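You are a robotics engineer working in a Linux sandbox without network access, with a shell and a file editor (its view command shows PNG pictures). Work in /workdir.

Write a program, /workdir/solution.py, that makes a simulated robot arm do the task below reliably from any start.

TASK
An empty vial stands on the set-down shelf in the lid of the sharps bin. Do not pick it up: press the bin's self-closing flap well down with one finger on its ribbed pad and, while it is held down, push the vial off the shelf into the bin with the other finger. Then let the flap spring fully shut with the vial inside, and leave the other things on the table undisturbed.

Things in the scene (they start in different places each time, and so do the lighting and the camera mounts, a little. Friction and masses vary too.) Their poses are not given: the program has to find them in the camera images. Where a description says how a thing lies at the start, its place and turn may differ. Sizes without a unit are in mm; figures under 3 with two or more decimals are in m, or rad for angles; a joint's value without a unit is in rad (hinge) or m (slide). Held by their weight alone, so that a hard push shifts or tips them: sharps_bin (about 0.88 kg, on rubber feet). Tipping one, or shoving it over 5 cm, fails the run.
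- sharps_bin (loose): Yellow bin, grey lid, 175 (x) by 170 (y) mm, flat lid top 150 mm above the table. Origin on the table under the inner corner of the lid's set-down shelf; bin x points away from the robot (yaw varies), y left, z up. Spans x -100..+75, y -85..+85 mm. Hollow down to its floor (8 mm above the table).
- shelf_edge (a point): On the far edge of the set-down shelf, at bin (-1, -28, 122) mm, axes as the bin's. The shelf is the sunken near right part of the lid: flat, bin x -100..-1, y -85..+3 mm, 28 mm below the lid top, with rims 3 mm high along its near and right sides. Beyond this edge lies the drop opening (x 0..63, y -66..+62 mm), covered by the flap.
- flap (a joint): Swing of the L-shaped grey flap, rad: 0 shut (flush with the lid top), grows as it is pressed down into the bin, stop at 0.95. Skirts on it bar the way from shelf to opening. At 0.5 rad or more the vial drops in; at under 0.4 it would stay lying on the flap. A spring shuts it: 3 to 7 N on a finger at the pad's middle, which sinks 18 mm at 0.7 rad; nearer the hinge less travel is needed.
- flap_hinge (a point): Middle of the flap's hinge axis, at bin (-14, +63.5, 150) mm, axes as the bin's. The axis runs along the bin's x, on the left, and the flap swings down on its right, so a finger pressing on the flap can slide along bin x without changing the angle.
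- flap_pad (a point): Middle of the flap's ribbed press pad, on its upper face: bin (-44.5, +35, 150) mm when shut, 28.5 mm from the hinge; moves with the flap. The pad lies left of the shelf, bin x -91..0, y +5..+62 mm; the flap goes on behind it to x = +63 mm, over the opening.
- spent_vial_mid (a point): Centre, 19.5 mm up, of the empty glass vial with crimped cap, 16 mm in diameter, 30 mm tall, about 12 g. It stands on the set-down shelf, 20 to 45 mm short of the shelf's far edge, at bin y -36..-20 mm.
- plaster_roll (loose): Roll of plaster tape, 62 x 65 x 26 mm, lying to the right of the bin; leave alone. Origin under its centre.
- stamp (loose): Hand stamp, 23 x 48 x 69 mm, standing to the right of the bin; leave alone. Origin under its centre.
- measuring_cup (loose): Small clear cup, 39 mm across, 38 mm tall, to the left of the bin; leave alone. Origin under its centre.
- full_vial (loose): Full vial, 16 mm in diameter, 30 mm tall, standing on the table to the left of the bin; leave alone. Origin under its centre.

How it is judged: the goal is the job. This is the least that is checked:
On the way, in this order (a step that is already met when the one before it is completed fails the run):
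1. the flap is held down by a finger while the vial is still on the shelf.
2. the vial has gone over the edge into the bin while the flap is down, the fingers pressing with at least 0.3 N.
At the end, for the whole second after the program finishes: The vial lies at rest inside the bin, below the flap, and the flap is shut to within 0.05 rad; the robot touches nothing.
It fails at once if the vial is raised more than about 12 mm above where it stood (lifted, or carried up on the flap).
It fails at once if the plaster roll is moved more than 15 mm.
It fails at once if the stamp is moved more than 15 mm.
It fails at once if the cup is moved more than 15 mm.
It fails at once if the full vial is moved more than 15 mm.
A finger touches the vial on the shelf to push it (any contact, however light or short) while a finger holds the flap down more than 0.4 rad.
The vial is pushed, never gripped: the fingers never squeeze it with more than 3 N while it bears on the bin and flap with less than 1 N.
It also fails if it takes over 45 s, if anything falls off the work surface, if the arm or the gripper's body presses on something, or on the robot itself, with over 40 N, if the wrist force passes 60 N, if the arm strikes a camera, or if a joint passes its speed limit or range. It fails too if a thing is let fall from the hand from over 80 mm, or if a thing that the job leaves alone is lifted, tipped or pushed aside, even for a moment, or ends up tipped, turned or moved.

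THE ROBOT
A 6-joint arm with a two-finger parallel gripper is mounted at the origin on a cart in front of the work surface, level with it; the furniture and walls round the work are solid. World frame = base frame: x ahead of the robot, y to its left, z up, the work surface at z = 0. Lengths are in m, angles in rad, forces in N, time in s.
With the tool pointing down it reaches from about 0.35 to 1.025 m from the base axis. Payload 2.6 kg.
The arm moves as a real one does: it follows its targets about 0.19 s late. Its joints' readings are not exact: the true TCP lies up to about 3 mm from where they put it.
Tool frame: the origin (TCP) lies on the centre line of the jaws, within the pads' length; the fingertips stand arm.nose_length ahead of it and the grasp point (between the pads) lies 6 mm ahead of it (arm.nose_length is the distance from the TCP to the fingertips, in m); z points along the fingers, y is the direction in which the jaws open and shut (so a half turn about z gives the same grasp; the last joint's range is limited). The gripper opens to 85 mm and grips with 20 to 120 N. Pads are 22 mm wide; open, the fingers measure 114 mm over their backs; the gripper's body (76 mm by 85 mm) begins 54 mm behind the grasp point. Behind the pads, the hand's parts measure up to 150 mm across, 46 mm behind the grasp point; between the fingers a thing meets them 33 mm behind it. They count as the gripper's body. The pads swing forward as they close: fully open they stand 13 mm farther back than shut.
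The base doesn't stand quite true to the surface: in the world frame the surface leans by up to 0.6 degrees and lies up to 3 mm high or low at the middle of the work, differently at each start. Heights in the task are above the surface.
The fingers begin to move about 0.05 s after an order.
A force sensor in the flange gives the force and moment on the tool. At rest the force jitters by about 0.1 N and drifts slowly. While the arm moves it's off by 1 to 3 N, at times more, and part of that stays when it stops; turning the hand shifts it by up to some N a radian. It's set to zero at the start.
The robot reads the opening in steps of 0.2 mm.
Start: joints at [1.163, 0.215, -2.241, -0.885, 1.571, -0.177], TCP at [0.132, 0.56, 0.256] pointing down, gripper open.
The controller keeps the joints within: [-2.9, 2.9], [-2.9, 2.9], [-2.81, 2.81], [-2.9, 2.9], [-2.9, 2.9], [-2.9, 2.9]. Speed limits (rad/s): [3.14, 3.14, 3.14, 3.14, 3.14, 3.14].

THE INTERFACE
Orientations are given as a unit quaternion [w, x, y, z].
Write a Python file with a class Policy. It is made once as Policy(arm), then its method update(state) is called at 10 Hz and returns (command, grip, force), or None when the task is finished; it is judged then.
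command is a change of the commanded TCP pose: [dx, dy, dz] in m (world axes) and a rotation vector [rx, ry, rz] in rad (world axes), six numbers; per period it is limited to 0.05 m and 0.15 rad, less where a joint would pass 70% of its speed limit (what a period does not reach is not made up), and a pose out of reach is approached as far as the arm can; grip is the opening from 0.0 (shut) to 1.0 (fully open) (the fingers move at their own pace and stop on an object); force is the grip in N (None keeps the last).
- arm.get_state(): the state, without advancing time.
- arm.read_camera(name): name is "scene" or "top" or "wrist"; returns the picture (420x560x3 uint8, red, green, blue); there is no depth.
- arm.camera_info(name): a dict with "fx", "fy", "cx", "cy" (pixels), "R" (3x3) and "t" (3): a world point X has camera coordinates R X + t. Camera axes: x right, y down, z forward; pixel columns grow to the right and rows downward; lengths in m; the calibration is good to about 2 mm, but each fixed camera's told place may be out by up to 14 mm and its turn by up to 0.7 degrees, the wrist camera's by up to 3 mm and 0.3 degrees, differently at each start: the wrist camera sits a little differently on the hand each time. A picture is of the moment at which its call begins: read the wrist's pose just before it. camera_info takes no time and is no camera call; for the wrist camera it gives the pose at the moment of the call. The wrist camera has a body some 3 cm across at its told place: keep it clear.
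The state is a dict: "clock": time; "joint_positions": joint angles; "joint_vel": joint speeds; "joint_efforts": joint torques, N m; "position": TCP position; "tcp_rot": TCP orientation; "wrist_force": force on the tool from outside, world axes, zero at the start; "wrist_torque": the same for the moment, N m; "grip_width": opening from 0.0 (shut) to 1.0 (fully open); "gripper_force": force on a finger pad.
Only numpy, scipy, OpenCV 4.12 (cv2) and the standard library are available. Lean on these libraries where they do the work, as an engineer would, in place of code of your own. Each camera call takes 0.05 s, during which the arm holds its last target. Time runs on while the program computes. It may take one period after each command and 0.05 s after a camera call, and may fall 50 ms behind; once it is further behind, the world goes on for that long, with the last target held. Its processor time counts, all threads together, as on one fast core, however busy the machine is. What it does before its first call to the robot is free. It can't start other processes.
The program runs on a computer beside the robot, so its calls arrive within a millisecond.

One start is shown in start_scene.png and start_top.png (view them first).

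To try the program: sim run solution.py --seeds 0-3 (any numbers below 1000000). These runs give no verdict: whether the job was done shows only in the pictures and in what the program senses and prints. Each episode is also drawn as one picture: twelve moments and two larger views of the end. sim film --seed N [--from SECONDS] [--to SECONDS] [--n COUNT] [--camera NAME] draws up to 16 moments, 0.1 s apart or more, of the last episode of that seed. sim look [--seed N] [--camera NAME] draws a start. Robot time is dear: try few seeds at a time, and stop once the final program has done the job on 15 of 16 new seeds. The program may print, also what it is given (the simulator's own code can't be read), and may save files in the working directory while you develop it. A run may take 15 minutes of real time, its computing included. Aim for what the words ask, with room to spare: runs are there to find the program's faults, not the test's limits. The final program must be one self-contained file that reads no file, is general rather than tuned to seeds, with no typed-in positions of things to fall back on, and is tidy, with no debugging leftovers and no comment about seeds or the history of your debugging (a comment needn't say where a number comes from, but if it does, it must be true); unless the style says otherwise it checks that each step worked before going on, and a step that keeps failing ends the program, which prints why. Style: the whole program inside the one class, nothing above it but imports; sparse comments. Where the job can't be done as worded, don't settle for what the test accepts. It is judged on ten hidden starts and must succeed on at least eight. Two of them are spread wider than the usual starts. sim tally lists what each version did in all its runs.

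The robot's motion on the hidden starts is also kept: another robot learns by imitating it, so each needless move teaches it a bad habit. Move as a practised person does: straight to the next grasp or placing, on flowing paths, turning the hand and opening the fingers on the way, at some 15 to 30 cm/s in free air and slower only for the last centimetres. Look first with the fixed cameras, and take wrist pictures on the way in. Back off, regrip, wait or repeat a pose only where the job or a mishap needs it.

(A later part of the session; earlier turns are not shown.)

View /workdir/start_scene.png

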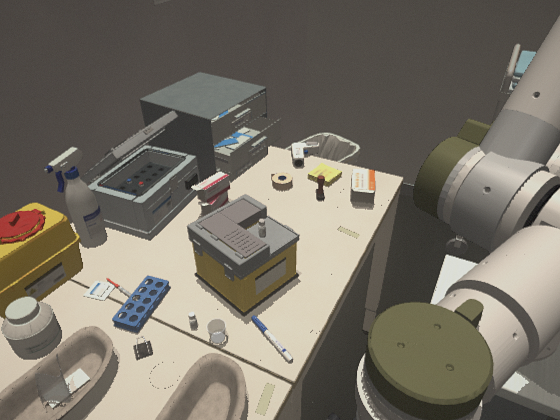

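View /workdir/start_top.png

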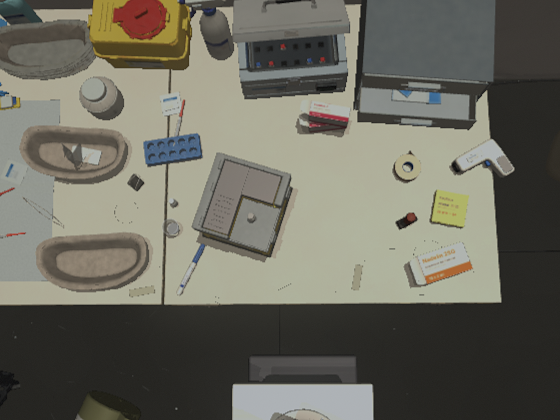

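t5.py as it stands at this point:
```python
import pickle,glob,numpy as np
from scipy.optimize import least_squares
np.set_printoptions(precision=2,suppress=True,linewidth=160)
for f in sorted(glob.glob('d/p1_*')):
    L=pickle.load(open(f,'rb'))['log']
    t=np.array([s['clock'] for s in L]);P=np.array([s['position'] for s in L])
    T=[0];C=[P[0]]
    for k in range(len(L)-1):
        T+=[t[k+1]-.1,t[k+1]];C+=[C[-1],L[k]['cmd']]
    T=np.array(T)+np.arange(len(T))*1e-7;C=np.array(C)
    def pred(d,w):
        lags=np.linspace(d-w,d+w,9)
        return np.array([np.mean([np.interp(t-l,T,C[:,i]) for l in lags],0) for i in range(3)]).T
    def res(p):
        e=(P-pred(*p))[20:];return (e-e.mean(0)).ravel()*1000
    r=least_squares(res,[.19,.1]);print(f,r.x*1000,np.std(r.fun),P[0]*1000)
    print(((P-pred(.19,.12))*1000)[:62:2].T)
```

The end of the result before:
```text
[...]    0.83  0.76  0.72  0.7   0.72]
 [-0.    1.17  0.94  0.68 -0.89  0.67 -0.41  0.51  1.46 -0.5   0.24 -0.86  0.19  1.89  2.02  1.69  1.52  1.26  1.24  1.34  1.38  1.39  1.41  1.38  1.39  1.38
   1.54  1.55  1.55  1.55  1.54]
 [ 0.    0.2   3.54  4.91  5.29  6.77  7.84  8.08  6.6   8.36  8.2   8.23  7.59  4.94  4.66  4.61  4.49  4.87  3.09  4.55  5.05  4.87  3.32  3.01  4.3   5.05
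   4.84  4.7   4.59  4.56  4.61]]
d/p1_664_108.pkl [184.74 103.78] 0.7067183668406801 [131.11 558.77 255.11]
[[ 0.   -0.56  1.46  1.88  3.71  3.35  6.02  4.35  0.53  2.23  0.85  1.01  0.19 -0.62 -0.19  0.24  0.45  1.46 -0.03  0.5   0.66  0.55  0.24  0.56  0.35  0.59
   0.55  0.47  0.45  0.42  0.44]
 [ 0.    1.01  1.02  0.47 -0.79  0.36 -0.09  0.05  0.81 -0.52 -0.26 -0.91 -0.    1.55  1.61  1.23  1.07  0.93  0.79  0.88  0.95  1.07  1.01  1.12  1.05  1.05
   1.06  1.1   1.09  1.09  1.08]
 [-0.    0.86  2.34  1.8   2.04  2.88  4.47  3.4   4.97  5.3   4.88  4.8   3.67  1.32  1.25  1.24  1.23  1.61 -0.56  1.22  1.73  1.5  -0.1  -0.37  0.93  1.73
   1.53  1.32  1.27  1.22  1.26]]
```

```bash
cd /workdir; cat > solution.py <<'E'
import cv2
import numpy as np
from scipy.optimize import least_squares
from scipy.spatial.transform import Rotation


class Policy:
    """One finger holds the bin's flap down while the other sweeps the vial off the shelf.

    Poses of the bin and of the downward-pointing hand are (x, y, z, yaw).
    """

    class Failed(Exception):
        pass

    PERIOD, LAG = 0.1, 0.19
    DOWN = Rotation.from_euler("x", np.pi)

    # Bin frame. LID holds the outline of the lid top and of the shut flap.
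    LID_Z, HINGE_Y = 0.150, 0.0635
    CAP_Z, CAP_RADIUS, VIAL_RADIUS = 0.160, 0.0063, 0.008
    LID = np.array([
        [(-95, 84.5, 148.5), (70, 84.5, 148.5)], [(5, -84.5, 148.5), (70, -84.5, 148.5)],
        [(-99.5, 10, 148.5), (-99.5, 80, 148.5)], [(74.5, -80, 148.5), (74.5, 80, 148.5)],
        [(-88, 62, 150), (60, 62, 150)], [(4, -66, 150), (60, -66, 150)],
        [(-91, 9, 150), (-91, 58, 150)], [(63, -62, 150), (63, 58, 150)],
        [(-88, 5.3, 150), (60, 5.3, 150)], [(1, -82, 150), (1, 1, 150)]]) / 1000

    # Tool frame. STRIPS outlines the bright sides of the open pads, all in the same sense.
    STROKE, PAD_HALF_WIDTH, PAD_THICKNESS = 0.085, 0.011, 0.007
    STRIPS = np.array([
        [(11, 43.8, 2), (11, 43.8, -24)], [(11, 48.8, -24), (11, 48.8, 2)],
        [(11, 48, 6), (11, 44.5, 6)], [(11, -44.5, 6), (11, -48, 6)],
        [(11, -43.8, -24), (11, -43.8, 2)], [(11, -48.8, 2), (11, -48.8, -24)]]) / 1000

    # Fingertip heights, the flap angle aimed for, and the room left behind the vial.
    LOOK_Z, HOVER_Z, PRESS_Z = 0.245, 0.172, 0.129
    FLAP_ANGLE, GAP = 0.75, 0.007

    def __init__(self, arm):
        cv2.setNumThreads(1)
        self.arm = arm
        self.lid_pieces = self.split(self.LID, 0.015)
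        self.mount_error = np.zeros(3)
        self.bin = self.vial = None
        self.grip = 1.0
        self.velocity = np.zeros(4)
        self.offset = np.zeros(6)
        self.sent, self.sent_at = [], []
        self.job = self.run()

    def update(self, state):
        self.state = state
        self.track_offset()
        try:
            pose = next(self.job, None)
        except self.Failed as reason:
            print(f"Stopped: {reason}")
            return None
        if pose is None:
            return None
        old, new = self.sent[-1], np.r_[pose[:3], 0, 0, pose[3]] - self.offset
        self.sent.append(new)
        turn = Rotation.from_rotvec(new[3:]) * Rotation.from_rotvec(old[3:]).inv()
        return np.r_[new[:3] - old[:3], turn.as_rotvec()], self.grip, 60.0

    # The job

    def run(self):
        self.find_bin()
        self.calibrate_wrist()
        yield from self.approach()
        yield from self.press()
        yield from self.push()
        yield from self.release()

    def approach(self):
        self.grip = self.opening(-0.028) / self.STROKE
        above = self.hand_pose(-0.058, -0.028, self.LOOK_Z)
        way = above[:3] - self.pose[:3]
        distance = np.linalg.norm(way)
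        above[:3] -= 0.01 * way / distance
        yield from self.move(above, distance / 0.23, 0.04 * way / distance + (0, 0, -0.09))
        self.look()
        yield from self.move(self.behind_vial(self.HOVER_Z + 0.01), 0.7, (0, 0, -0.08))
        self.look()

    def press(self):
        yield from self.move(self.behind_vial(self.PRESS_Z), 1.0)
        yield from self.hold(0.3)
        self.wrist_view()

    def push(self):
        goal = self.hand_pose(0.001 - self.PAD_HALF_WIDTH, self.vial[1], self.PRESS_Z)
        yield from self.move(goal, np.linalg.norm(goal[:3] - self.pose[:3]) / 0.05)
        yield from self.hold(0.4)
        self.wrist_view()

    def release(self):
        yield from self.move(self.pose + (0, 0, 0.07, 0), 0.8)
        yield from self.hold(0.2)
        self.wrist_view()

    # Hand geometry

    def opening(self, vial_y):
        """Jaw gap that lines one pad up with the vial while the other sets the flap's angle."""
        contact_y = self.HINGE_Y - (self.LID_Z - self.PRESS_Z) / np.tan(self.FLAP_ANGLE)
        return contact_y - vial_y - 1.5 * self.PAD_THICKNESS

    def hand_pose(self, x, vial_y, tip_z):
        gap = self.opening(vial_y)
        swing_back = 0.013 * (gap / self.STROKE) ** 2.5
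        tcp = x, vial_y + (gap + self.PAD_THICKNESS) / 2, tip_z + self.arm.nose_length - swing_back
        return np.r_[self.place(self.bin, tcp), self.bin[3]]

    def behind_vial(self, tip_z):
        x = self.vial[0] - self.VIAL_RADIUS - self.GAP - self.PAD_HALF_WIDTH
        return self.hand_pose(x, self.vial[1], tip_z)

    # Motion

    def track_offset(self):
        """Estimate the steady difference between the summed commands and the arm's pose."""
        turn = Rotation.from_quat(self.state["tcp_rot"], scalar_first=True) * self.DOWN.inv()
        measured = np.r_[self.state["position"], turn.as_rotvec()]
        self.sent_at.append(self.state["clock"])
        if not self.sent:
            self.sent.append(measured)
            self.pose = measured[[0, 1, 2, 5]]
            return
        moments = self.state["clock"] - self.LAG + np.linspace(-0.1, 0.1, 5)
        expected = [np.interp(moments, self.sent_at, axis).mean() for axis in np.transpose(self.sent)]
        self.offset += 0.15 * (measured - expected - self.offset)

    def move(self, goal, duration, end_velocity=(0, 0, 0)):
        ticks = max(2, round(duration / self.PERIOD))
        times = np.linspace(0, ticks * self.PERIOD, ticks + 1)
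        end_velocity = np.r_[end_velocity, 0]
        path = CubicHermiteSpline(times[[0, -1]], [self.pose, goal], [self.velocity, end_velocity])
        for t in times[1:]:
            self.pose, self.velocity = path(t), path(t, 1)
            yield self.pose

    def hold(self, duration):
        yield from self.move(self.pose, duration)

    # Perception

    def find_bin(self):
        image, cam = self.view("top")
        workspace = np.array([0.6, 0.05, 0, 0])
        self.bin, score = self.search_lid(image, cam, workspace, (0.25, 0.35), np.arange(-48, 49, 4), 0.0025)
        if score < 0.4:
            raise self.Failed("the bin is not in the top camera's picture")

    def calibrate_wrist(self):
        """Find the wrist camera's mounting error from where it sees the pads."""
        tcp, tool = self.tool_frame()
        image, cam = self.view("wrist")
        pieces = self.split(self.STRIPS, 0.005)
        error, share = self.fit_edges(image, lambda e: self.project(cam, (pieces + e) @ tool.T + tcp),
                                      np.zeros(3), (14, 6, 3), signed=True)
        if share > 0.7 and np.linalg.norm(error) < 0.007:
            self.mount_error = error

    def look(self):
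        image, cam = self.wrist_view()
        guess = self.bin
        if self.vial is None:
            guess, _ = self.search_lid(image, cam, guess, (0.04, 0.04), np.arange(-6, 7, 3), 0.00125)
        pose, share = self.fit_lid(image, cam, guess)
        vial, score = self.find_vial(image, cam, pose)
        self.bin, self.vial = pose, vial
        self.grip = self.opening(vial[1]) / self.STROKE
        return share, score

    def fit_lid(self, image, cam, guess):
        return self.fit_edges(image, lambda p: self.project(cam, self.place(p, self.lid_pieces)), guess, (9, 5, 3))

    def search_lid(self, image, cam, around, span, degrees, step):
        """Best match of the lid's outline within a span and a set of turns about a pose."""
        half = 0.135
        xs, ys = (np.arange(-s - half, s + half, step) for s in span)
        field = cv2.pyrDown(self.edge_field(self.plan_view(image, cam, around, self.LID_Z, xs, ys), 0.02))
        n = int(half / step / 2)
        found = []
        for turn in np.radians(degrees):
            template = np.zeros((2 * n + 1, 2 * n + 1, 2), np.float32)
            for a, b in self.place((0, 0, 0, turn), self.LID)[..., :2] / (2 * step) + n:
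                angle = 2 * np.arctan2(*(b - a)[::-1])
                cv2.line(template, np.int32(16 * a), np.int32(16 * b), (-np.cos(angle), -np.sin(angle)), shift=4)
            score, i, j = self.best_match(field, template / np.sum(template ** 2))
            found.append((score, *self.place(around, (xs[2 * i], ys[2 * j], 0)), around[3] + turn))
        score, *pose = max(found)
        return np.array(pose), score

    def find_vial(self, image, cam, pose):
        """Best match of the cap's rim above the shelf, in the bin's frame."""
        step = 0.0004
        xs, ys = np.arange(-0.075, 0.008, step), np.arange(-0.07, 0.004, step)
        view = cv2.GaussianBlur(self.plan_view(image, cam, pose, self.CAP_Z, xs, ys), (0, 0), 0.7)
        y, x = np.mgrid[-20:21, -20:21] * step
        rim = np.exp(-0.5 * ((np.hypot(x, y) - self.CAP_RADIUS) / step) ** 2)
        angle = 2 * np.arctan2(y, x)
        template = np.dstack([rim * np.cos(angle), rim * np.sin(angle)]) / rim.sum()
        score, i, j = self.best_match(self.edge_field(view, 0.012), np.float32(template))
        return np.array([xs[i], ys[j]]), score

    def fit_edges(self, image, pixels, guess, reaches, signed=False):
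        """Pull the projected pieces of a model onto nearby edges; also gives the share that fit."""
        for reach in reaches:
            ends = pixels(guess)
            along = ends[:, 1] - ends[:, 0]
            normal = along[:, ::-1] * (1, -1) / np.linalg.norm(along, axis=1, keepdims=True)
            steps = np.arange(-reach - 1, reach + 1.1, 0.5)
            lines = np.linspace(ends[:, 0], ends[:, 1], 16, axis=1)
            grid = lines[:, None] + normal[:, None, None] * steps[:, None, None]
            shade = self.sample(image, grid).mean(axis=2)
            slope, steps = shade[:, 4:] - shade[:, :-4], steps[2:-2]
            seen = np.isfinite(slope).all(axis=(1, 2))
            strength = np.nan_to_num(slope.sum(axis=2).clip(0) if signed else np.linalg.norm(slope, axis=2))
            peak = strength.max(axis=1)
            crest = strength ** 2 * (abs(steps - steps[strength.argmax(axis=1), None]) <= 1) + 1e-9
            target = np.sum(ends.mean(axis=1) * normal, axis=1) + crest @ steps / crest.sum(axis=1)
            weight = seen * peak / (peak + 0.15)

            def miss(p):
                return np.sum(pixels(p).mean(axis=1) * normal, axis=1) - target

            guess = guess + least_squares(lambda d: weight * miss(guess + d), np.zeros(len(guess)), x_scale=0.01,
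                                          loss="soft_l1", f_scale=reach / 8, max_nfev=10).x
        fitting = seen & (abs(miss(guess)) < 1.5) & (peak > 0.04)
        return guess, fitting.sum() / max(seen.sum(), len(seen) / 2)

    def view(self, name):
        cam = self.arm.camera_info(name)
        return np.log(self.arm.read_camera(name) + np.float32(20)), cam

    def wrist_view(self):
        _, tool = self.tool_frame()
        image, cam = self.view("wrist")
        return image, dict(cam, t=cam["t"] + cam["R"] @ tool @ self.mount_error)

    def tool_frame(self):
        state = self.arm.get_state()
        return state["position"], Rotation.from_quat(state["tcp_rot"], scalar_first=True).as_matrix()

    def plan_view(self, image, cam, pose, z, xs, ys):
        """The picture redrawn on a level grid in the frame of a pose: columns along x, rows along y."""
        size = len(xs), len(ys)
        corners = np.array([(0, 0), (-1, 0), (-1, -1), (0, -1)]) % size
        seen = self.project(cam, self.place(pose, [(xs[i], ys[j], z) for i, j in corners]))
        warp = cv2.getPerspectiveTransform(np.float32(seen), np.float32(corners))
        return cv2.warpPerspective(image, warp, size, borderMode=cv2.BORDER_REPLICATE)

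    @staticmethod
    def edge_field(view, faint):
        """Edge directions as doubled angles, so that neither colour nor contrast matters."""
        gx, gy = (cv2.Sobel(view, cv2.CV_32F, *order, scale=1 / 8) for order in ((1, 0), (0, 1)))
        xx, yy, xy = (cv2.transform(a, np.full((1, 3), 1 / 3)) for a in (gx * gx, gy * gy, gx * gy))
        return np.dstack([xx - yy, 2 * xy]) / (xx + yy + faint ** 2)[..., None]

    @staticmethod
    def best_match(field, template):
        scores = sum(cv2.matchTemplate(f, t, cv2.TM_CCORR) for f, t in zip(cv2.split(field), cv2.split(template)))
        _, score, _, (i, j) = cv2.minMaxLoc(scores)
        return score, i + len(template) // 2, j + len(template) // 2

    @staticmethod
    def sample(image, pixels):
        flat = np.float32(pixels.reshape(-1, *pixels.shape[-2:]))
        values = cv2.remap(image, flat, None, cv2.INTER_LINEAR, borderValue=(np.nan,) * 3)
        return values.reshape(*pixels.shape[:-1], 3)

    @staticmethod
    def split(edges, length):
        knots = [np.linspace(a, b, max(1, round(np.linalg.norm(b - a) / length)) + 1) for a, b in edges]
        return np.concatenate([np.stack([k[:-1], k[1:]], axis=1) for k in knots])

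    @staticmethod
    def project(cam, points):
        q = points @ cam["R"].T + cam["t"]
        return q[..., :2] / q[..., 2:] * (cam["fx"], cam["fy"]) + (cam["cx"], cam["cy"])

    @staticmethod
    def place(pose, points):
        c, s = np.cos(pose[3]), np.sin(pose[3])
        return np.asarray(points) @ [[c, s, 0], [-s, c, 0], [0, 0, 1]] + pose[:3]
E
sed -i 's/^from scipy.optimize/from scipy.interpolate import CubicHermiteSpline\nfrom scipy.optimize/' solution.py
cat > t6.py <<'E'
from solution import *
import pickle,glob,time
np.set_printoptions(precision=4,suppress=True,linewidth=160)
class A:
    nose_length=.025
    def set(s,st,c,im): s.st,s.c,s.im=st,c,im
    def get_state(s):return s.st
    def camera_info(s,n):return s.c
    def read_camera(s,n):return s.im
for f in sorted(glob.glob('d/p1_*')):
    D=pickle.load(open(f,'rb'));a=A();p=Policy(a)
    a.set(None,*D['top']);t=time.process_time();p.find_bin();print(p.bin,time.process_time()-t);b0=p.bin
    a.set(*D['w'][0]);t=time.process_time();p.calibrate_wrist();print(p.mount_error,time.process_time()-t)
    for k in (4,5,6,8,11,13):
        p.bin,p.vial=b0,None
        a.set(*D['w'][k]);t=time.process_time();r=p.look();print(k,p.bin,p.vial,np.array(r),time.process_time()-t)
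E
python3 t6.py
```

```text
[ 0.47    0.085   0.     -0.3491] 1.1261749879999998
[-0.0012  0.0006  0.0012] 0.33294249700000034
4 [ 0.4883  0.0955  0.0272 -0.3405] [-0.0454 -0.0168] [0.4444 0.5396] 0.30490171300000046
5 [ 0.4856  0.0866 -0.0033 -0.3365] [-0.0406 -0.022 ] [0.7619 0.7572] 0.1082802479999998
6 [ 0.486   0.0872 -0.0031 -0.325 ] [-0.0422 -0.0208] [0.8913 0.8103] 0.0778145600000002
8 [ 0.4856  0.0875 -0.0045 -0.3248] [-0.0422 -0.0208] [0.8261 0.8324] 0.08487177399999979
11 [ 0.4855  0.0878 -0.0051 -0.325 ] [-0.0418 -0.0208] [0.8333 0.8685] 0.0869542929999998
13 [ 0.4853  0.0879 -0.0045 -0.3257] [-0.0418 -0.0208] [0.8049 0.8486] 0.07957351499999987
[0.58   0.055  0.     0.2793] 0.17138543000000084
[ 0.     -0.0021 -0.0003] 0.017896551999999843
4 [ 0.5914  0.0366 -0.0071  0.3297] [-0.0354 -0.0524] [0.6667 0.112 ] 0.06837008200000039
5 [ 0.5912  0.0389 -0.001   0.3238] [-0.0374 -0.03  ] [0.7872 0.8942] 0.07623782800000001
6 [ 0.5909  0.0383 -0.0019  0.3244] [-0.0374 -0.0296] [0.8627 0.886 ] 0.07957443100000017
8 [ 0.5906  0.0381 -0.0021  0.3232] [-0.037  -0.0296] [0.8125 0.8861] 0.08125642099999997
11 [ 0.5906  0.0382 -0.0019  0.3239] [-0.037  -0.0296] [0.7826 0.8805] 0.08373791899999983
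13 [ 0.5906  0.0381 -0.0019  0.3248] [-0.037  -0.0296] [0.7111 0.8974] 0.09412700200000046
[0.665  0.11   0.     0.2793] 0.1529065059999999
[-0.0001  0.0006 -0.0002] 0.015041489999999769
4 [ 0.668   0.0943 -0.0019  0.2614] [-0.0442 -0.0048] [0.6389 0.1141] 0.0819938020000004
5 [ 0.6679  0.0941 -0.0011  0.2546] [-0.0298 -0.028 ] [0.8511 0.8474] 0.08357712900000003
6 [ 0.6672  0.0936 -0.0022  0.252 ] [-0.0294 -0.028 ] [0.9153 0.8664] 0.08264220100000053
8 [ 0.6676  0.0936 -0.0016  0.2523] [-0.0298 -0.0276] [0.8627 0.6668] 0.08156618399999971
11 [ 0.6677  0.0934 -0.0014  0.2542] [-0.0298 -0.0272] [0.9565 0.8011] 0.08487144500000099
13 [ 0.6677  0.0934 -0.0012  0.2565] [-0.0298 -0.0272] [0.8043 0.8027] 0.0828906509999996
```

```bash
cd /workdir; cat > dev_tail.py <<'E'

import pickle
Base=Policy
class Policy(Base):
    def __init__(s,arm):
        super().__init__(arm); s.D={'w':[],'log':[]}; np.set_printoptions(precision=4,suppress=True,linewidth=160)
    def view(s,name):
        st=s.arm.get_state();cam=s.arm.camera_info(name);raw=s.arm.read_camera(name)
        s.D['w'].append(dict(name=name,st=st,cam=cam,im=raw,bin=s.bin,vial=s.vial,mount=s.mount_error))
        return np.log(raw+np.float32(20)),cam
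    def update(s,st):
        r=super().update(st)
        s.D['log'].append(dict(st,pose=s.pose,offset=s.offset.copy(),bin=s.bin,vial=s.vial))
        if r is None:
            n='d/r_%d_%d.pkl'%(s.D['log'][0]['bin'][0]*1000,s.D['log'][0]['bin'][1]*1000);print(n,'mount',s.mount_error*1000,'bin',s.bin,'vial',s.vial)
            pickle.dump(s.D,open(n,'wb'))
        return r
for _n in ('search_lid','fit_lid','find_vial','flap_angle','shelf_litter'):
    if hasattr(Base,_n):
        def _w(s,*a,_n=_n,**k):
            r=getattr(Base,_n)(s,*a,**k);print('%.2f'%s.state['clock'],_n,*[np.round(x,4) for x in (r if isinstance(r,tuple) else (r,))]);return r
        setattr(Policy,_n,_w)
E
cat solution.py dev_tail.py > dev.py; sim run dev.py --seeds 1,11
```

```text
seed 1: ran (8.95 s)
  peaks (forces smoothed over 0.04 s; joint_speed as a share of its limit): {'wrist_N': 9.72, 'joint_speed': 0.24}
  printed:
    0.00 search_lid [0.58   0.055  0.     0.2793] 0.6627
    2.90 search_lid [0.592  0.0402 0.     0.3316] 0.3955
    2.90 fit_lid [ 0.5912  0.0391 -0.001   0.3225] 0.8222
    2.90 find_vial [-0.0374 -0.03  ] 0.8882
    3.65 fit_lid [ 0.5905  0.038  -0.002   0.3257] 0.7174
    3.65 find_vial [-0.0374 -0.0296] 0.8998
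    d/r_580_55.pkl mount [ 0.0552 -2.0773 -0.3127] bin [ 0.5905  0.038  -0.002   0.3257] vial [-0.0374 -0.0296]
seed 11: ran (8.55 s)
  peaks (forces smoothed over 0.04 s; joint_speed as a share of its limit): {'wrist_N': 8.69, 'joint_speed': 0.25}
  printed:
    0.00 search_lid [ 0.47    0.085   0.     -0.3491] 0.6817
    2.40 search_lid [ 0.4867  0.0869  0.     -0.3491] 0.4213
    2.40 fit_lid [ 0.4855  0.0866 -0.0045 -0.3394] 0.7297
    2.40 find_vial [-0.0406 -0.022 ] 0.7197
    3.15 fit_lid [ 0.4858  0.0879 -0.0052 -0.3217] 0.7778
    3.15 find_vial [-0.0422 -0.0212] 0.8697
    d/r_470_85.pkl mount [-1.2311  0.5689  1.2108] bin [ 0.4858  0.0879 -0.0052 -0.3217] vial [-0.0422 -0.0212]
seed 1 drawn, picture: /workdir/pics/film_6_1.png
seed 11 drawn, picture: /workdir/pics/film_6_11.png
2 run
```

```bash
cd /workdir; cat > show.py <<'E'
import cv2,pickle,sys,numpy as np
np.set_printoptions(precision=1,suppress=True,linewidth=160)
from solution import Policy
rows=[]
for f in sys.argv[1:]:
    D=pickle.load(open(f'd/r_{f}.pkl','rb'))
    rows.append(cv2.hconcat([np.uint8(255*np.clip(w['im'][...,::-1]/220.,0,1)**.7) for w in D['w'][-4:]]))
    b=D['log'][-1]['bin']
    for s in D['log'][20:]:
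        g=lambda p:Policy.place([0,0,0,-b[3]],p[:3]-b[:3])*1000
        print('%.2f'%s['clock'],g(s['pose']),g(s['position']),s['offset']*1000,Policy.place([0,0,0,-b[3]],s['wrist_force']),round(s['grip_width']*85,1),round(s['gripper_force'],1))
cv2.imwrite('z.png',cv2.vconcat(rows))
E
python3 show.py 580_55 470_85
```

View /workdir/z.png

View /workdir/pics/film_6_11.png

```text
2.10 [-102.3  145.6  299.8] [-131.5  226.   300.6] [  2.9   0.5   6.7   5.5 -18.   -8.5] [-4.7  1.   0.6] 58.4 0.0
2.20 [-94.3 121.7 298.2] [-122.1  197.4  301.4] [  2.6   0.5   6.8   5.1 -18.7  -8.6] [-3.6  1.4 -1.8] 58.4 0.0
2.30 [-86.9 100.  295.7] [-113.7  170.4  300.4] [  2.1   0.5   6.8   4.7 -18.5  -8.6] [-3.6  0.6  0.3] 58.4 0.0
2.40 [-80.5  80.9 292.2] [-105.5  145.2  298.7] [  1.6   0.5   6.7   4.4 -18.   -8.6] [-5.7 -0.5  1.5] 58.4 0.0
2.50 [-75.   64.7 287.6] [-97.2 121.6 297.1] [  1.2   0.6   6.6   4.1 -17.6  -8.6] [-4.6  1.3  0.1] 58.4 0.0
2.60 [-70.7  51.7 281.9] [-89.8 100.4 294.4] [  0.8   0.6   6.5   3.7 -17.2  -8.4] [-6.3  1.9  0.4] 58.4 0.0
2.70 [-67.4  42.1 274.9] [-83.2  81.7 290.8] [  0.4   0.7   6.5   3.4 -16.8  -8.3] [-6.5 -0.   1. ] 58.4 0.0
2.80 [-65.5  36.3 266.7] [-76.8  65.7 286.1] [  0.2   0.8   6.4   3.  -16.5  -7.7] [-6.6  0.8  1.6] 58.4 0.0
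2.90 [-64.4  31.8 257.5] [-71.4  52.7 279.4] [  0.1   0.9   6.2   2.6 -16.   -6.9] [-6.6  1.7 -0. ] 58.4 0.0
3.05 [-63.6  26.2 248.1] [-67.1  40.9 267.7] [ -0.    1.1   5.9   2.3 -14.9  -6. ] [-7.1  0.4 -1.5] 60.3 0.0
3.15 [-63.   20.2 238.5] [-63.6  35.6 263.3] [  0.2   1.2   5.9   1.8 -14.8  -4.9] [-6.1  1.5  0.9] 60.5 0.0
3.25 [-62.7  14.4 229. ] [-60.7  29.6 256.7] [  0.7   1.2   6.1   1.2 -15.2  -4. ] [-5.3  1.9 -0.5] 60.5 0.0
3.35 [-62.5   9.4 219.7] [-60.1  23.9 247.3] [  1.2   1.1   6.1   0.7 -15.4  -3.1] [-7.7  0.9 -0.5] 60.5 0.0
3.45 [-62.4   6.  210.8] [-59.9  18.  237.7] [  1.6   1.1   6.1   0.1 -15.5  -2.5] [-6.4  1.8  0.7] 60.5 0.0
3.55 [-62.4   4.7 202.4] [-59.9  12.6 228.1] [  1.9   1.    6.1  -0.4 -15.5  -2. ] [-6.4  1.8 -0.8] 60.5 0.0
3.65 [-62.4   4.7 194.5] [-60.2   8.2 218.8] [  2.2   1.    6.1  -0.9 -15.4  -1.8] [-6.3  1.3 -1.3] 60.5 0.0
3.80 [-62.5   4.6 186.6] [-61.3   4.9 206. ] [  2.4   0.9   6.   -1.3 -15.   -1.7] [-5.8  0.7 -0.6] 60.1 0.0
3.90 [-62.6   4.5 179. ] [-61.8   4.5 200. ] [  2.4   0.9   6.1  -1.8 -14.8  -1.5] [-6.9  1.6  0.1] 60.1 0.0
4.00 [-62.8   4.4 172. ] [-62.7   4.8 192.1] [  2.3   0.9   6.   -2.  -14.5  -1.3] [-6.5  1.7 -0.7] 60.1 0.0
4.10 [-62.9   4.3 165.5] [-63.3   5.  184. ] [  2.2   1.    5.7  -2.  -14.   -1.1] [-6.6  1.5 -0.5] 60.1 0.0
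4.20 [-63.1   4.2 159.8] [-63.7   5.1 176.4] [  2.1   1.    5.5  -1.9 -13.6  -0.9] [-6.6  0.8 -0.1] 60.1 0.0
4.30 [-63.2   4.1 155.1] [-63.8   5.1 169.7] [  1.9   1.    5.3  -1.8 -13.2  -0.8] [-8.6  2.1  5.4] 60.1 2.5
4.40 [-63.3   4.  151.6] [-63.6   5.6 164. ] [  1.8   1.2   5.1  -1.3 -13.1  -0.5] [-11.3   5.4   9.4] 60.1 3.6
4.50 [-63.4   4.  149.3] [-62.9   5.5 159.4] [  1.8   1.3   5.2  -0.9 -13.3  -0.3] [-7.5  4.8  9.3] 60.1 3.3
4.60 [-63.4   3.9 148.5] [-62.4   5.  155.6] [  1.9   1.5   5.2  -0.6 -13.7  -0.1] [-6.8  3.   9.5] 60.1 3.1
4.70 [-63.4   3.9 148.5] [-62.3   4.6 152.5] [  2.    1.6   5.3  -0.3 -14.1  -0.1] [-6.9  2.1  8.4] 60.1 3.0
4.80 [-63.4   3.9 148.5] [-62.4   4.4 150.5] [  2.1   1.6   5.4  -0.  -14.5  -0. ] [-5.6  2.7  8.4] 60.1 2.7
4.90 [-63.4   3.9 148.5] [-62.4   4.3 149.6] [  2.2   1.7   5.6   0.3 -14.9  -0. ] [-6.2  2.6  8.7] 60.1 2.7
5.00 [-62.2   3.9 148.5] [-62.4   4.2 149.3] [  2.3   1.8   5.6   0.5 -15.3  -0. ] [-6.3  1.9  8.2] 60.1 2.7
5.15 [-58.7   3.9 148.5] [-62.4   4.2 149.2] [  2.4   1.8   5.7   0.8 -15.7  -0. ] [-5.7  1.9  8.4] 60.1 2.7
5.25 [-53.7   3.9 148.5] [-62.5   4.3 148.9] [  2.4   1.9   5.8   1.1 -16.    0. ] [-5.1  2.9  7.4] 60.1 2.6
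5.35 [-47.4   3.9 148.5] [-62.5   4.2 148.2] [  2.2   1.9   5.7   1.4 -16.1   0. ] [-7.6  1.5  7.5] 60.1 2.6
5.45 [-40.3   3.9 148.5] [-60.3   2.6 147.5] [  1.9   1.5   5.5   1.5 -15.9   0.1] [-11.1  -0.3   5.4] 60.1 2.5
5.55 [-33.1   3.9 148.5] [-56.1   1.8 146.9] [  1.6   1.1   5.3   1.4 -15.4   0. ] [-11.1  -1.6   4.3] 60.1 2.4
5.65 [-26.    3.9 148.5] [-49.9   1.4 146.7] [  1.3   0.7   5.1   1.2 -14.9  -0.2] [-11.2  -1.8   2.5] 60.1 2.4
5.75 [-19.7   3.9 148.5] [-42.8   1.4 146.8] [  1.    0.3   4.9   1.  -14.4  -0.3] [-11.   -0.8   2.8] 60.1 2.4
5.85 [-14.7   3.9 148.5] [-35.5   1.5 146.8] [  0.8  -0.1   4.7   0.8 -14.   -0.5] [-11.7  -2.    3. ] 60.1 2.4
5.95 [-11.2   3.9 148.5] [-28.5   1.6 146.9] [  0.6  -0.4   4.5   0.6 -13.6  -0.6] [-12.3  -1.7   2.6] 60.1 2.4
6.05 [-10.    3.9 148.5] [-22.4   1.8 147. ] [  0.3  -0.8   4.3   0.3 -13.2  -0.7] [-11.2  -2.8   3.8] 60.1 2.4
6.15 [-10.    3.9 148.5] [-17.5   2.  147.2] [  0.1  -1.1   4.2   0.1 -12.9  -0.8] [-11.3  -2.1   3.1] 60.1 2.5
6.25 [-10.    3.9 148.5] [-14.3   2.3 147.3] [ -0.1  -1.3   4.   -0.1 -12.6  -0.8] [-11.3  -1.    4.1] 60.1 2.4
6.35 [-10.    3.9 148.5] [-12.6   2.6 147.4] [ -0.3  -1.5   3.9  -0.3 -12.4  -0.9] [-11.5  -1.8   3.1] 60.1 2.4
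6.45 [-10.    3.9 148.5] [-11.8   2.7 147.7] [ -0.4  -1.7   3.8  -0.6 -12.1  -1. ] [-9.7 -3.9  2. ] 60.1 2.4
6.55 [-10.    3.9 151.6] [-11.3   2.7 147.9] [ -0.5  -1.9   3.8  -0.9 -11.9  -1.1] [-10.5  -2.5   2.8] 60.1 2.5
6.70 [-10.    3.9 159.5] [-11.    2.9 148. ] [ -0.6  -2.1   3.7  -1.1 -11.7  -1.1] [-10.5  -2.7   3.1] 60.1 2.4
6.80 [-10.    3.9 170.7] [-11.2   3.3 147.4] [ -0.7  -2.2   3.3  -1.2 -11.   -1.2] [-7.7 -2.2  2.4] 60.1 2.5
6.90 [-10.    3.9 183.5] [-11.6   3.7 150. ] [-0.9 -2.3  2.8 -1.1 -9.6 -1.5] [-6.7 -3.9 -1.4] 60.1 1.5
7.00 [-10.    3.9 196.4] [-10.7   4.9 159.2] [-1.  -2.1  2.5 -0.9 -8.5 -1.6] [-7.1 -1.5 -0.2] 60.1 0.9
7.10 [-10.    3.9 207.6] [ -9.3   6.7 171.8] [-1.  -1.7  2.5 -0.4 -8.1 -1.4] [-6.5  2.3 -0.1] 60.1 0.0
7.20 [-10.    3.9 215.5] [ -9.1   6.7 184.5] [-1.  -1.3  2.5 -0.  -7.9 -1.1] [-7.   1.8 -1.1] 60.1 0.0
7.30 [-10.    3.9 218.5] [ -8.8   6.6 196.9] [-0.9 -1.   2.5  0.2 -7.8 -0.9] [-6.9  0.  -1.1] 60.1 0.0
7.40 [-10.    3.9 218.5] [ -8.6   6.6 207.3] [-0.9 -0.7  2.5  0.5 -7.9 -0.8] [-6.6  0.7 -0.1] 60.1 0.0
7.50 [-10.    3.9 218.5] [ -8.2   6.4 214.6] [-0.8 -0.3  2.5  0.7 -8.2 -0.6] [-6.4  1.   0.8] 60.1 0.0
7.60 [-10.    3.9 218.5] [ -8.    6.2 218.1] [-0.6  0.   2.6  0.8 -8.6 -0.4] [-6.1  1.3 -0.2] 60.1 0.0
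2.10 [-93.5  16.1 284.6] [-139.    51.4  296.8] [  3.1   0.6   4.8   5.6 -13.9  -6.1] [-2.8  1.6  1.9] 58.4 0.0
2.20 [-84.8   9.  278.1] [-122.    37.4  294.2] [  2.9   0.6   5.    5.5 -14.3  -5.5] [-2.4  1.7 -1.2] 58.4 0.0
2.30 [-79.7   4.8 270. ] [-107.1   25.7  290.3] [  2.7   0.7   5.1   5.3 -14.7  -4.9] [-2.   0.8  1. ] 58.4 0.0
2.40 [-76.7   3.1 260.7] [-95.4  16.4 284.9] [  2.5   0.8   5.3   5.1 -15.1  -4.1] [-2.   0.9  0.6] 58.4 0.0
2.55 [-73.9   2.8 251. ] [-85.    7.5 274.4] [  2.2   1.    5.4   4.8 -15.1  -3.3] [-3.   2.   0.7] 53.2 0.0
2.65 [-71.4   3.4 241.1] [-80.6   5.  267.8] [  2.    1.1   5.6   4.5 -15.2  -3.1] [-2.3  2.4  0.6] 52.5 0.0
2.75 [-69.3   4.6 231.2] [-77.1   3.7 259.2] [  2.    1.2   5.6   4.2 -15.3  -3.4] [-3.4  2.6  0.4] 52.5 0.0
2.85 [-67.7   5.9 221.5] [-74.    3.3 249.5] [  2.    1.2   5.5   3.9 -15.3  -3.7] [-2.9  2.1  1.1] 52.5 0.0
2.95 [-66.7   7.  212.3] [-71.2   3.8 239.6] [  2.    1.2   5.4   3.5 -15.2  -4. ] [-2.9  2.2  1.2] 52.5 0.0
3.05 [-66.3   7.5 203.9] [-68.9   4.7 229.8] [  2.    1.1   5.4   3.2 -15.1  -4.4] [-2.8  2.5  0.7] 52.5 0.0
3.15 [-66.4   7.5 195.9] [-67.    5.4 220.3] [  2.1   1.    5.3   2.9 -15.   -4.9] [-3.4  3.   0.6] 52.5 0.0
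3.30 [-66.5   7.6 188. ] [-65.9   5.7 207.6] [  2.1   0.8   5.3   2.5 -14.6  -5.5] [-3.4  2.2 -0.9] 51.7 0.0
3.40 [-66.7   7.6 180.5] [-64.8   6.2 202. ] [  2.3   0.6   5.5   2.1 -14.7  -6.1] [-3.   2.8  0.2] 51.7 0.0
3.50 [-67.    7.7 173.5] [-64.6   6.3 194.7] [  2.5   0.4   5.5   1.9 -14.8  -6.6] [-3.   2.3  1.2] 51.7 0.0
3.60 [-67.3   7.8 167.1] [-64.7   6.3 187. ] [  2.6   0.2   5.4   1.6 -14.9  -7.1] [-3.   2.   0.6] 51.7 0.0
3.70 [-67.5   7.9 161.4] [-64.8   6.2 179.5] [  2.8  -0.1   5.4   1.2 -14.9  -7.6] [-4.2  3.1  0.6] 51.7 0.0
3.80 [-67.8   8.  156.8] [-64.9   6.1 172.5] [  3.   -0.3   5.3   0.9 -14.8  -8.2] [-3.3  2.4 -0.9] 51.7 0.0
3.90 [-68.    8.1 153.3] [-64.8   6.6 167. ] [  3.2  -0.6   5.4   0.8 -15.2  -8.7] [-4.5  2.5  4.8] 51.7 2.8
4.00 [-68.1   8.1 151. ] [-64.7   7.6 162.2] [  3.6  -0.7   5.5   0.9 -15.7  -9. ] [-3.8  5.6  8.1] 51.7 3.0
4.10 [-68.2   8.1 150.3] [-64.6   8.2 158.2] [  4.   -0.8   5.7   1.1 -16.4  -9.4] [-2.9  5.1  8. ] 51.7 3.0
4.20 [-68.2   8.1 150.3] [-64.8   8.1 154.9] [  4.3  -0.9   5.9   1.1 -17.   -9.7] [-2.9  3.8  7.4] 51.7 2.9
4.30 [-68.2   8.1 150.3] [-65.3   7.9 152.6] [  4.6  -1.    6.    1.1 -17.5 -10.1] [-2.3  3.5  6.8] 51.7 2.7
4.40 [-68.2   8.1 150.3] [-65.6   7.9 151.7] [  4.9  -1.1   6.2   1.  -18.  -10.5] [-1.2  3.3  7.7] 51.7 2.6
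4.50 [-67.1   8.1 150.3] [-65.6   7.9 151.4] [  5.1  -1.2   6.3   1.  -18.5 -10.8] [-1.3  2.9  7.7] 51.7 2.5
4.65 [-63.9   8.1 150.3] [-65.8   7.9 151.3] [  5.4  -1.4   6.4   0.9 -19.1 -11.1] [-0.2  2.8  7.4] 51.7 2.6
4.75 [-59.1   8.1 150.3] [-65.9   7.8 151.1] [  5.6  -1.5   6.5   0.7 -19.6 -11.3] [-0.2  3.3  7.2] 51.7 2.6
4.85 [-53.1   8.1 150.3] [-65.9   7.8 151.1] [  5.5  -1.5   6.6   0.6 -20.1 -11.2] [-0.1  2.8  7.6] 51.7 2.6
4.95 [-46.3   8.1 150.3] [-65.1   8.6 150.2] [  5.2  -1.3   6.6   0.6 -20.  -10.6] [-6.2  2.3  6.9] 51.7 2.7
5.05 [-39.1   8.1 150.3] [-62.    8.3 149. ] [  4.7  -1.1   6.4   0.2 -19.3  -9.8] [-8.6 -0.4  5. ] 51.7 2.6
5.15 [-31.9   8.1 150.3] [-56.4   8.3 148.6] [  4.2  -0.9   6.1  -0.1 -18.6  -9.2] [-8.6  0.8  5.1] 51.7 2.4
5.25 [-25.1   8.1 150.3] [-49.3   8.3 148.8] [  3.8  -0.8   6.   -0.4 -18.1  -8.6] [-7.9  0.1  4.6] 51.7 2.3
5.35 [-19.1   8.1 150.3] [-41.9   8.3 148.9] [  3.5  -0.6   5.8  -0.7 -17.6  -8.1] [-8.   1.   4.2] 51.7 2.2
5.45 [-14.3   8.1 150.3] [-34.5   8.2 148.6] [  3.1  -0.5   5.6  -1.  -17.   -7.5] [-7.6  0.8  4.2] 51.7 2.3
5.55 [-11.1   8.1 150.3] [-27.7   8.2 147.8] [  2.8  -0.4   5.3  -1.3 -16.   -6.8] [-7.7  1.1  4.3] 51.7 2.3
5.65 [-10.    8.1 150.3] [-21.8   8.3 147. ] [  2.5  -0.3   4.9  -1.5 -14.9  -6. ] [-7.8  0.8  3.2] 51.7 2.2
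5.75 [-10.    8.1 150.3] [-17.3   8.4 146.6] [  2.2  -0.1   4.4  -1.6 -13.6  -5.4] [-7.7 -0.5  4. ] 51.7 2.2
5.85 [-10.    8.1 150.3] [-14.4   8.4 146.5] [  1.9   0.    4.   -1.7 -12.4  -4.7] [-7.3 -0.3  3.8] 51.7 2.2
5.95 [-10.    8.1 150.3] [-13.    8.5 146.7] [  1.6   0.1   3.6  -1.8 -11.3  -4.1] [-7.3  0.3  3.7] 51.7 2.1
6.05 [-10.    8.1 150.3] [-12.5   8.6 147. ] [  1.4   0.3   3.2  -1.7 -10.3  -3.5] [-7.8  0.6  3.9] 51.7 2.1
6.15 [-10.    8.1 153.3] [-12.    8.5 147.1] [ 1.2  0.4  2.9 -1.8 -9.3 -3. ] [-7.9  0.4  4.1] 51.7 2.1
6.30 [-10.    8.1 161.2] [-11.8   8.4 147.2] [ 1.   0.5  2.4 -1.8 -8.3 -2.4] [-7.9  0.2  3.9] 51.7 2.2
6.40 [-10.    8.1 172.4] [-11.9   8.3 147.1] [ 0.8  0.6  1.8 -1.8 -6.8 -2. ] [-5.6  1.8  3.6] 51.7 2.0
6.50 [-10.    8.1 185.3] [-12.    7.2 151.5] [ 0.5  0.5  1.4 -2.1 -5.2 -1.7] [-4.8 -1.7 -0.8] 51.7 1.4
6.60 [-10.    8.1 198.1] [-11.    8.  161.7] [ 0.4  0.6  1.3 -2.2 -4.5 -1.4] [-4.   1.3  0.9] 51.7 0.8
6.70 [-10.    8.1 209.3] [-10.6   8.3 173.4] [ 0.4  0.6  1.2 -2.1 -3.9 -1. ] [-3.1  3.2 -1.6] 51.7 0.0
6.80 [-10.    8.1 217.2] [-10.3   8.5 186.2] [ 0.4  0.7  1.2 -1.9 -3.6 -0.6] [-2.7  2.7 -1.4] 51.7 0.0
6.90 [-10.    8.1 220.3] [-10.1   8.5 198.6] [ 0.4  0.7  1.2 -1.8 -3.5 -0.3] [-2.   1.8  0.9] 51.7 0.0
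7.00 [-10.    8.1 220.3] [-10.    8.6 209. ] [ 0.4  0.8  1.2 -1.6 -3.7  0.1] [-3.   2.7  0.4] 51.7 0.0
7.10 [-10.    8.1 220.3] [ -9.9   8.6 215.9] [ 0.5  0.8  1.2 -1.4 -4.   0.5] [-3.6  1.7  0.6] 51.7 0.0
7.20 [-10.    8.1 220.3] [-10.1   8.5 218.6] [ 0.5  0.9  1.1 -1.2 -4.1  0.7] [-3.2  2.3  0.3] 51.7 0.0
```

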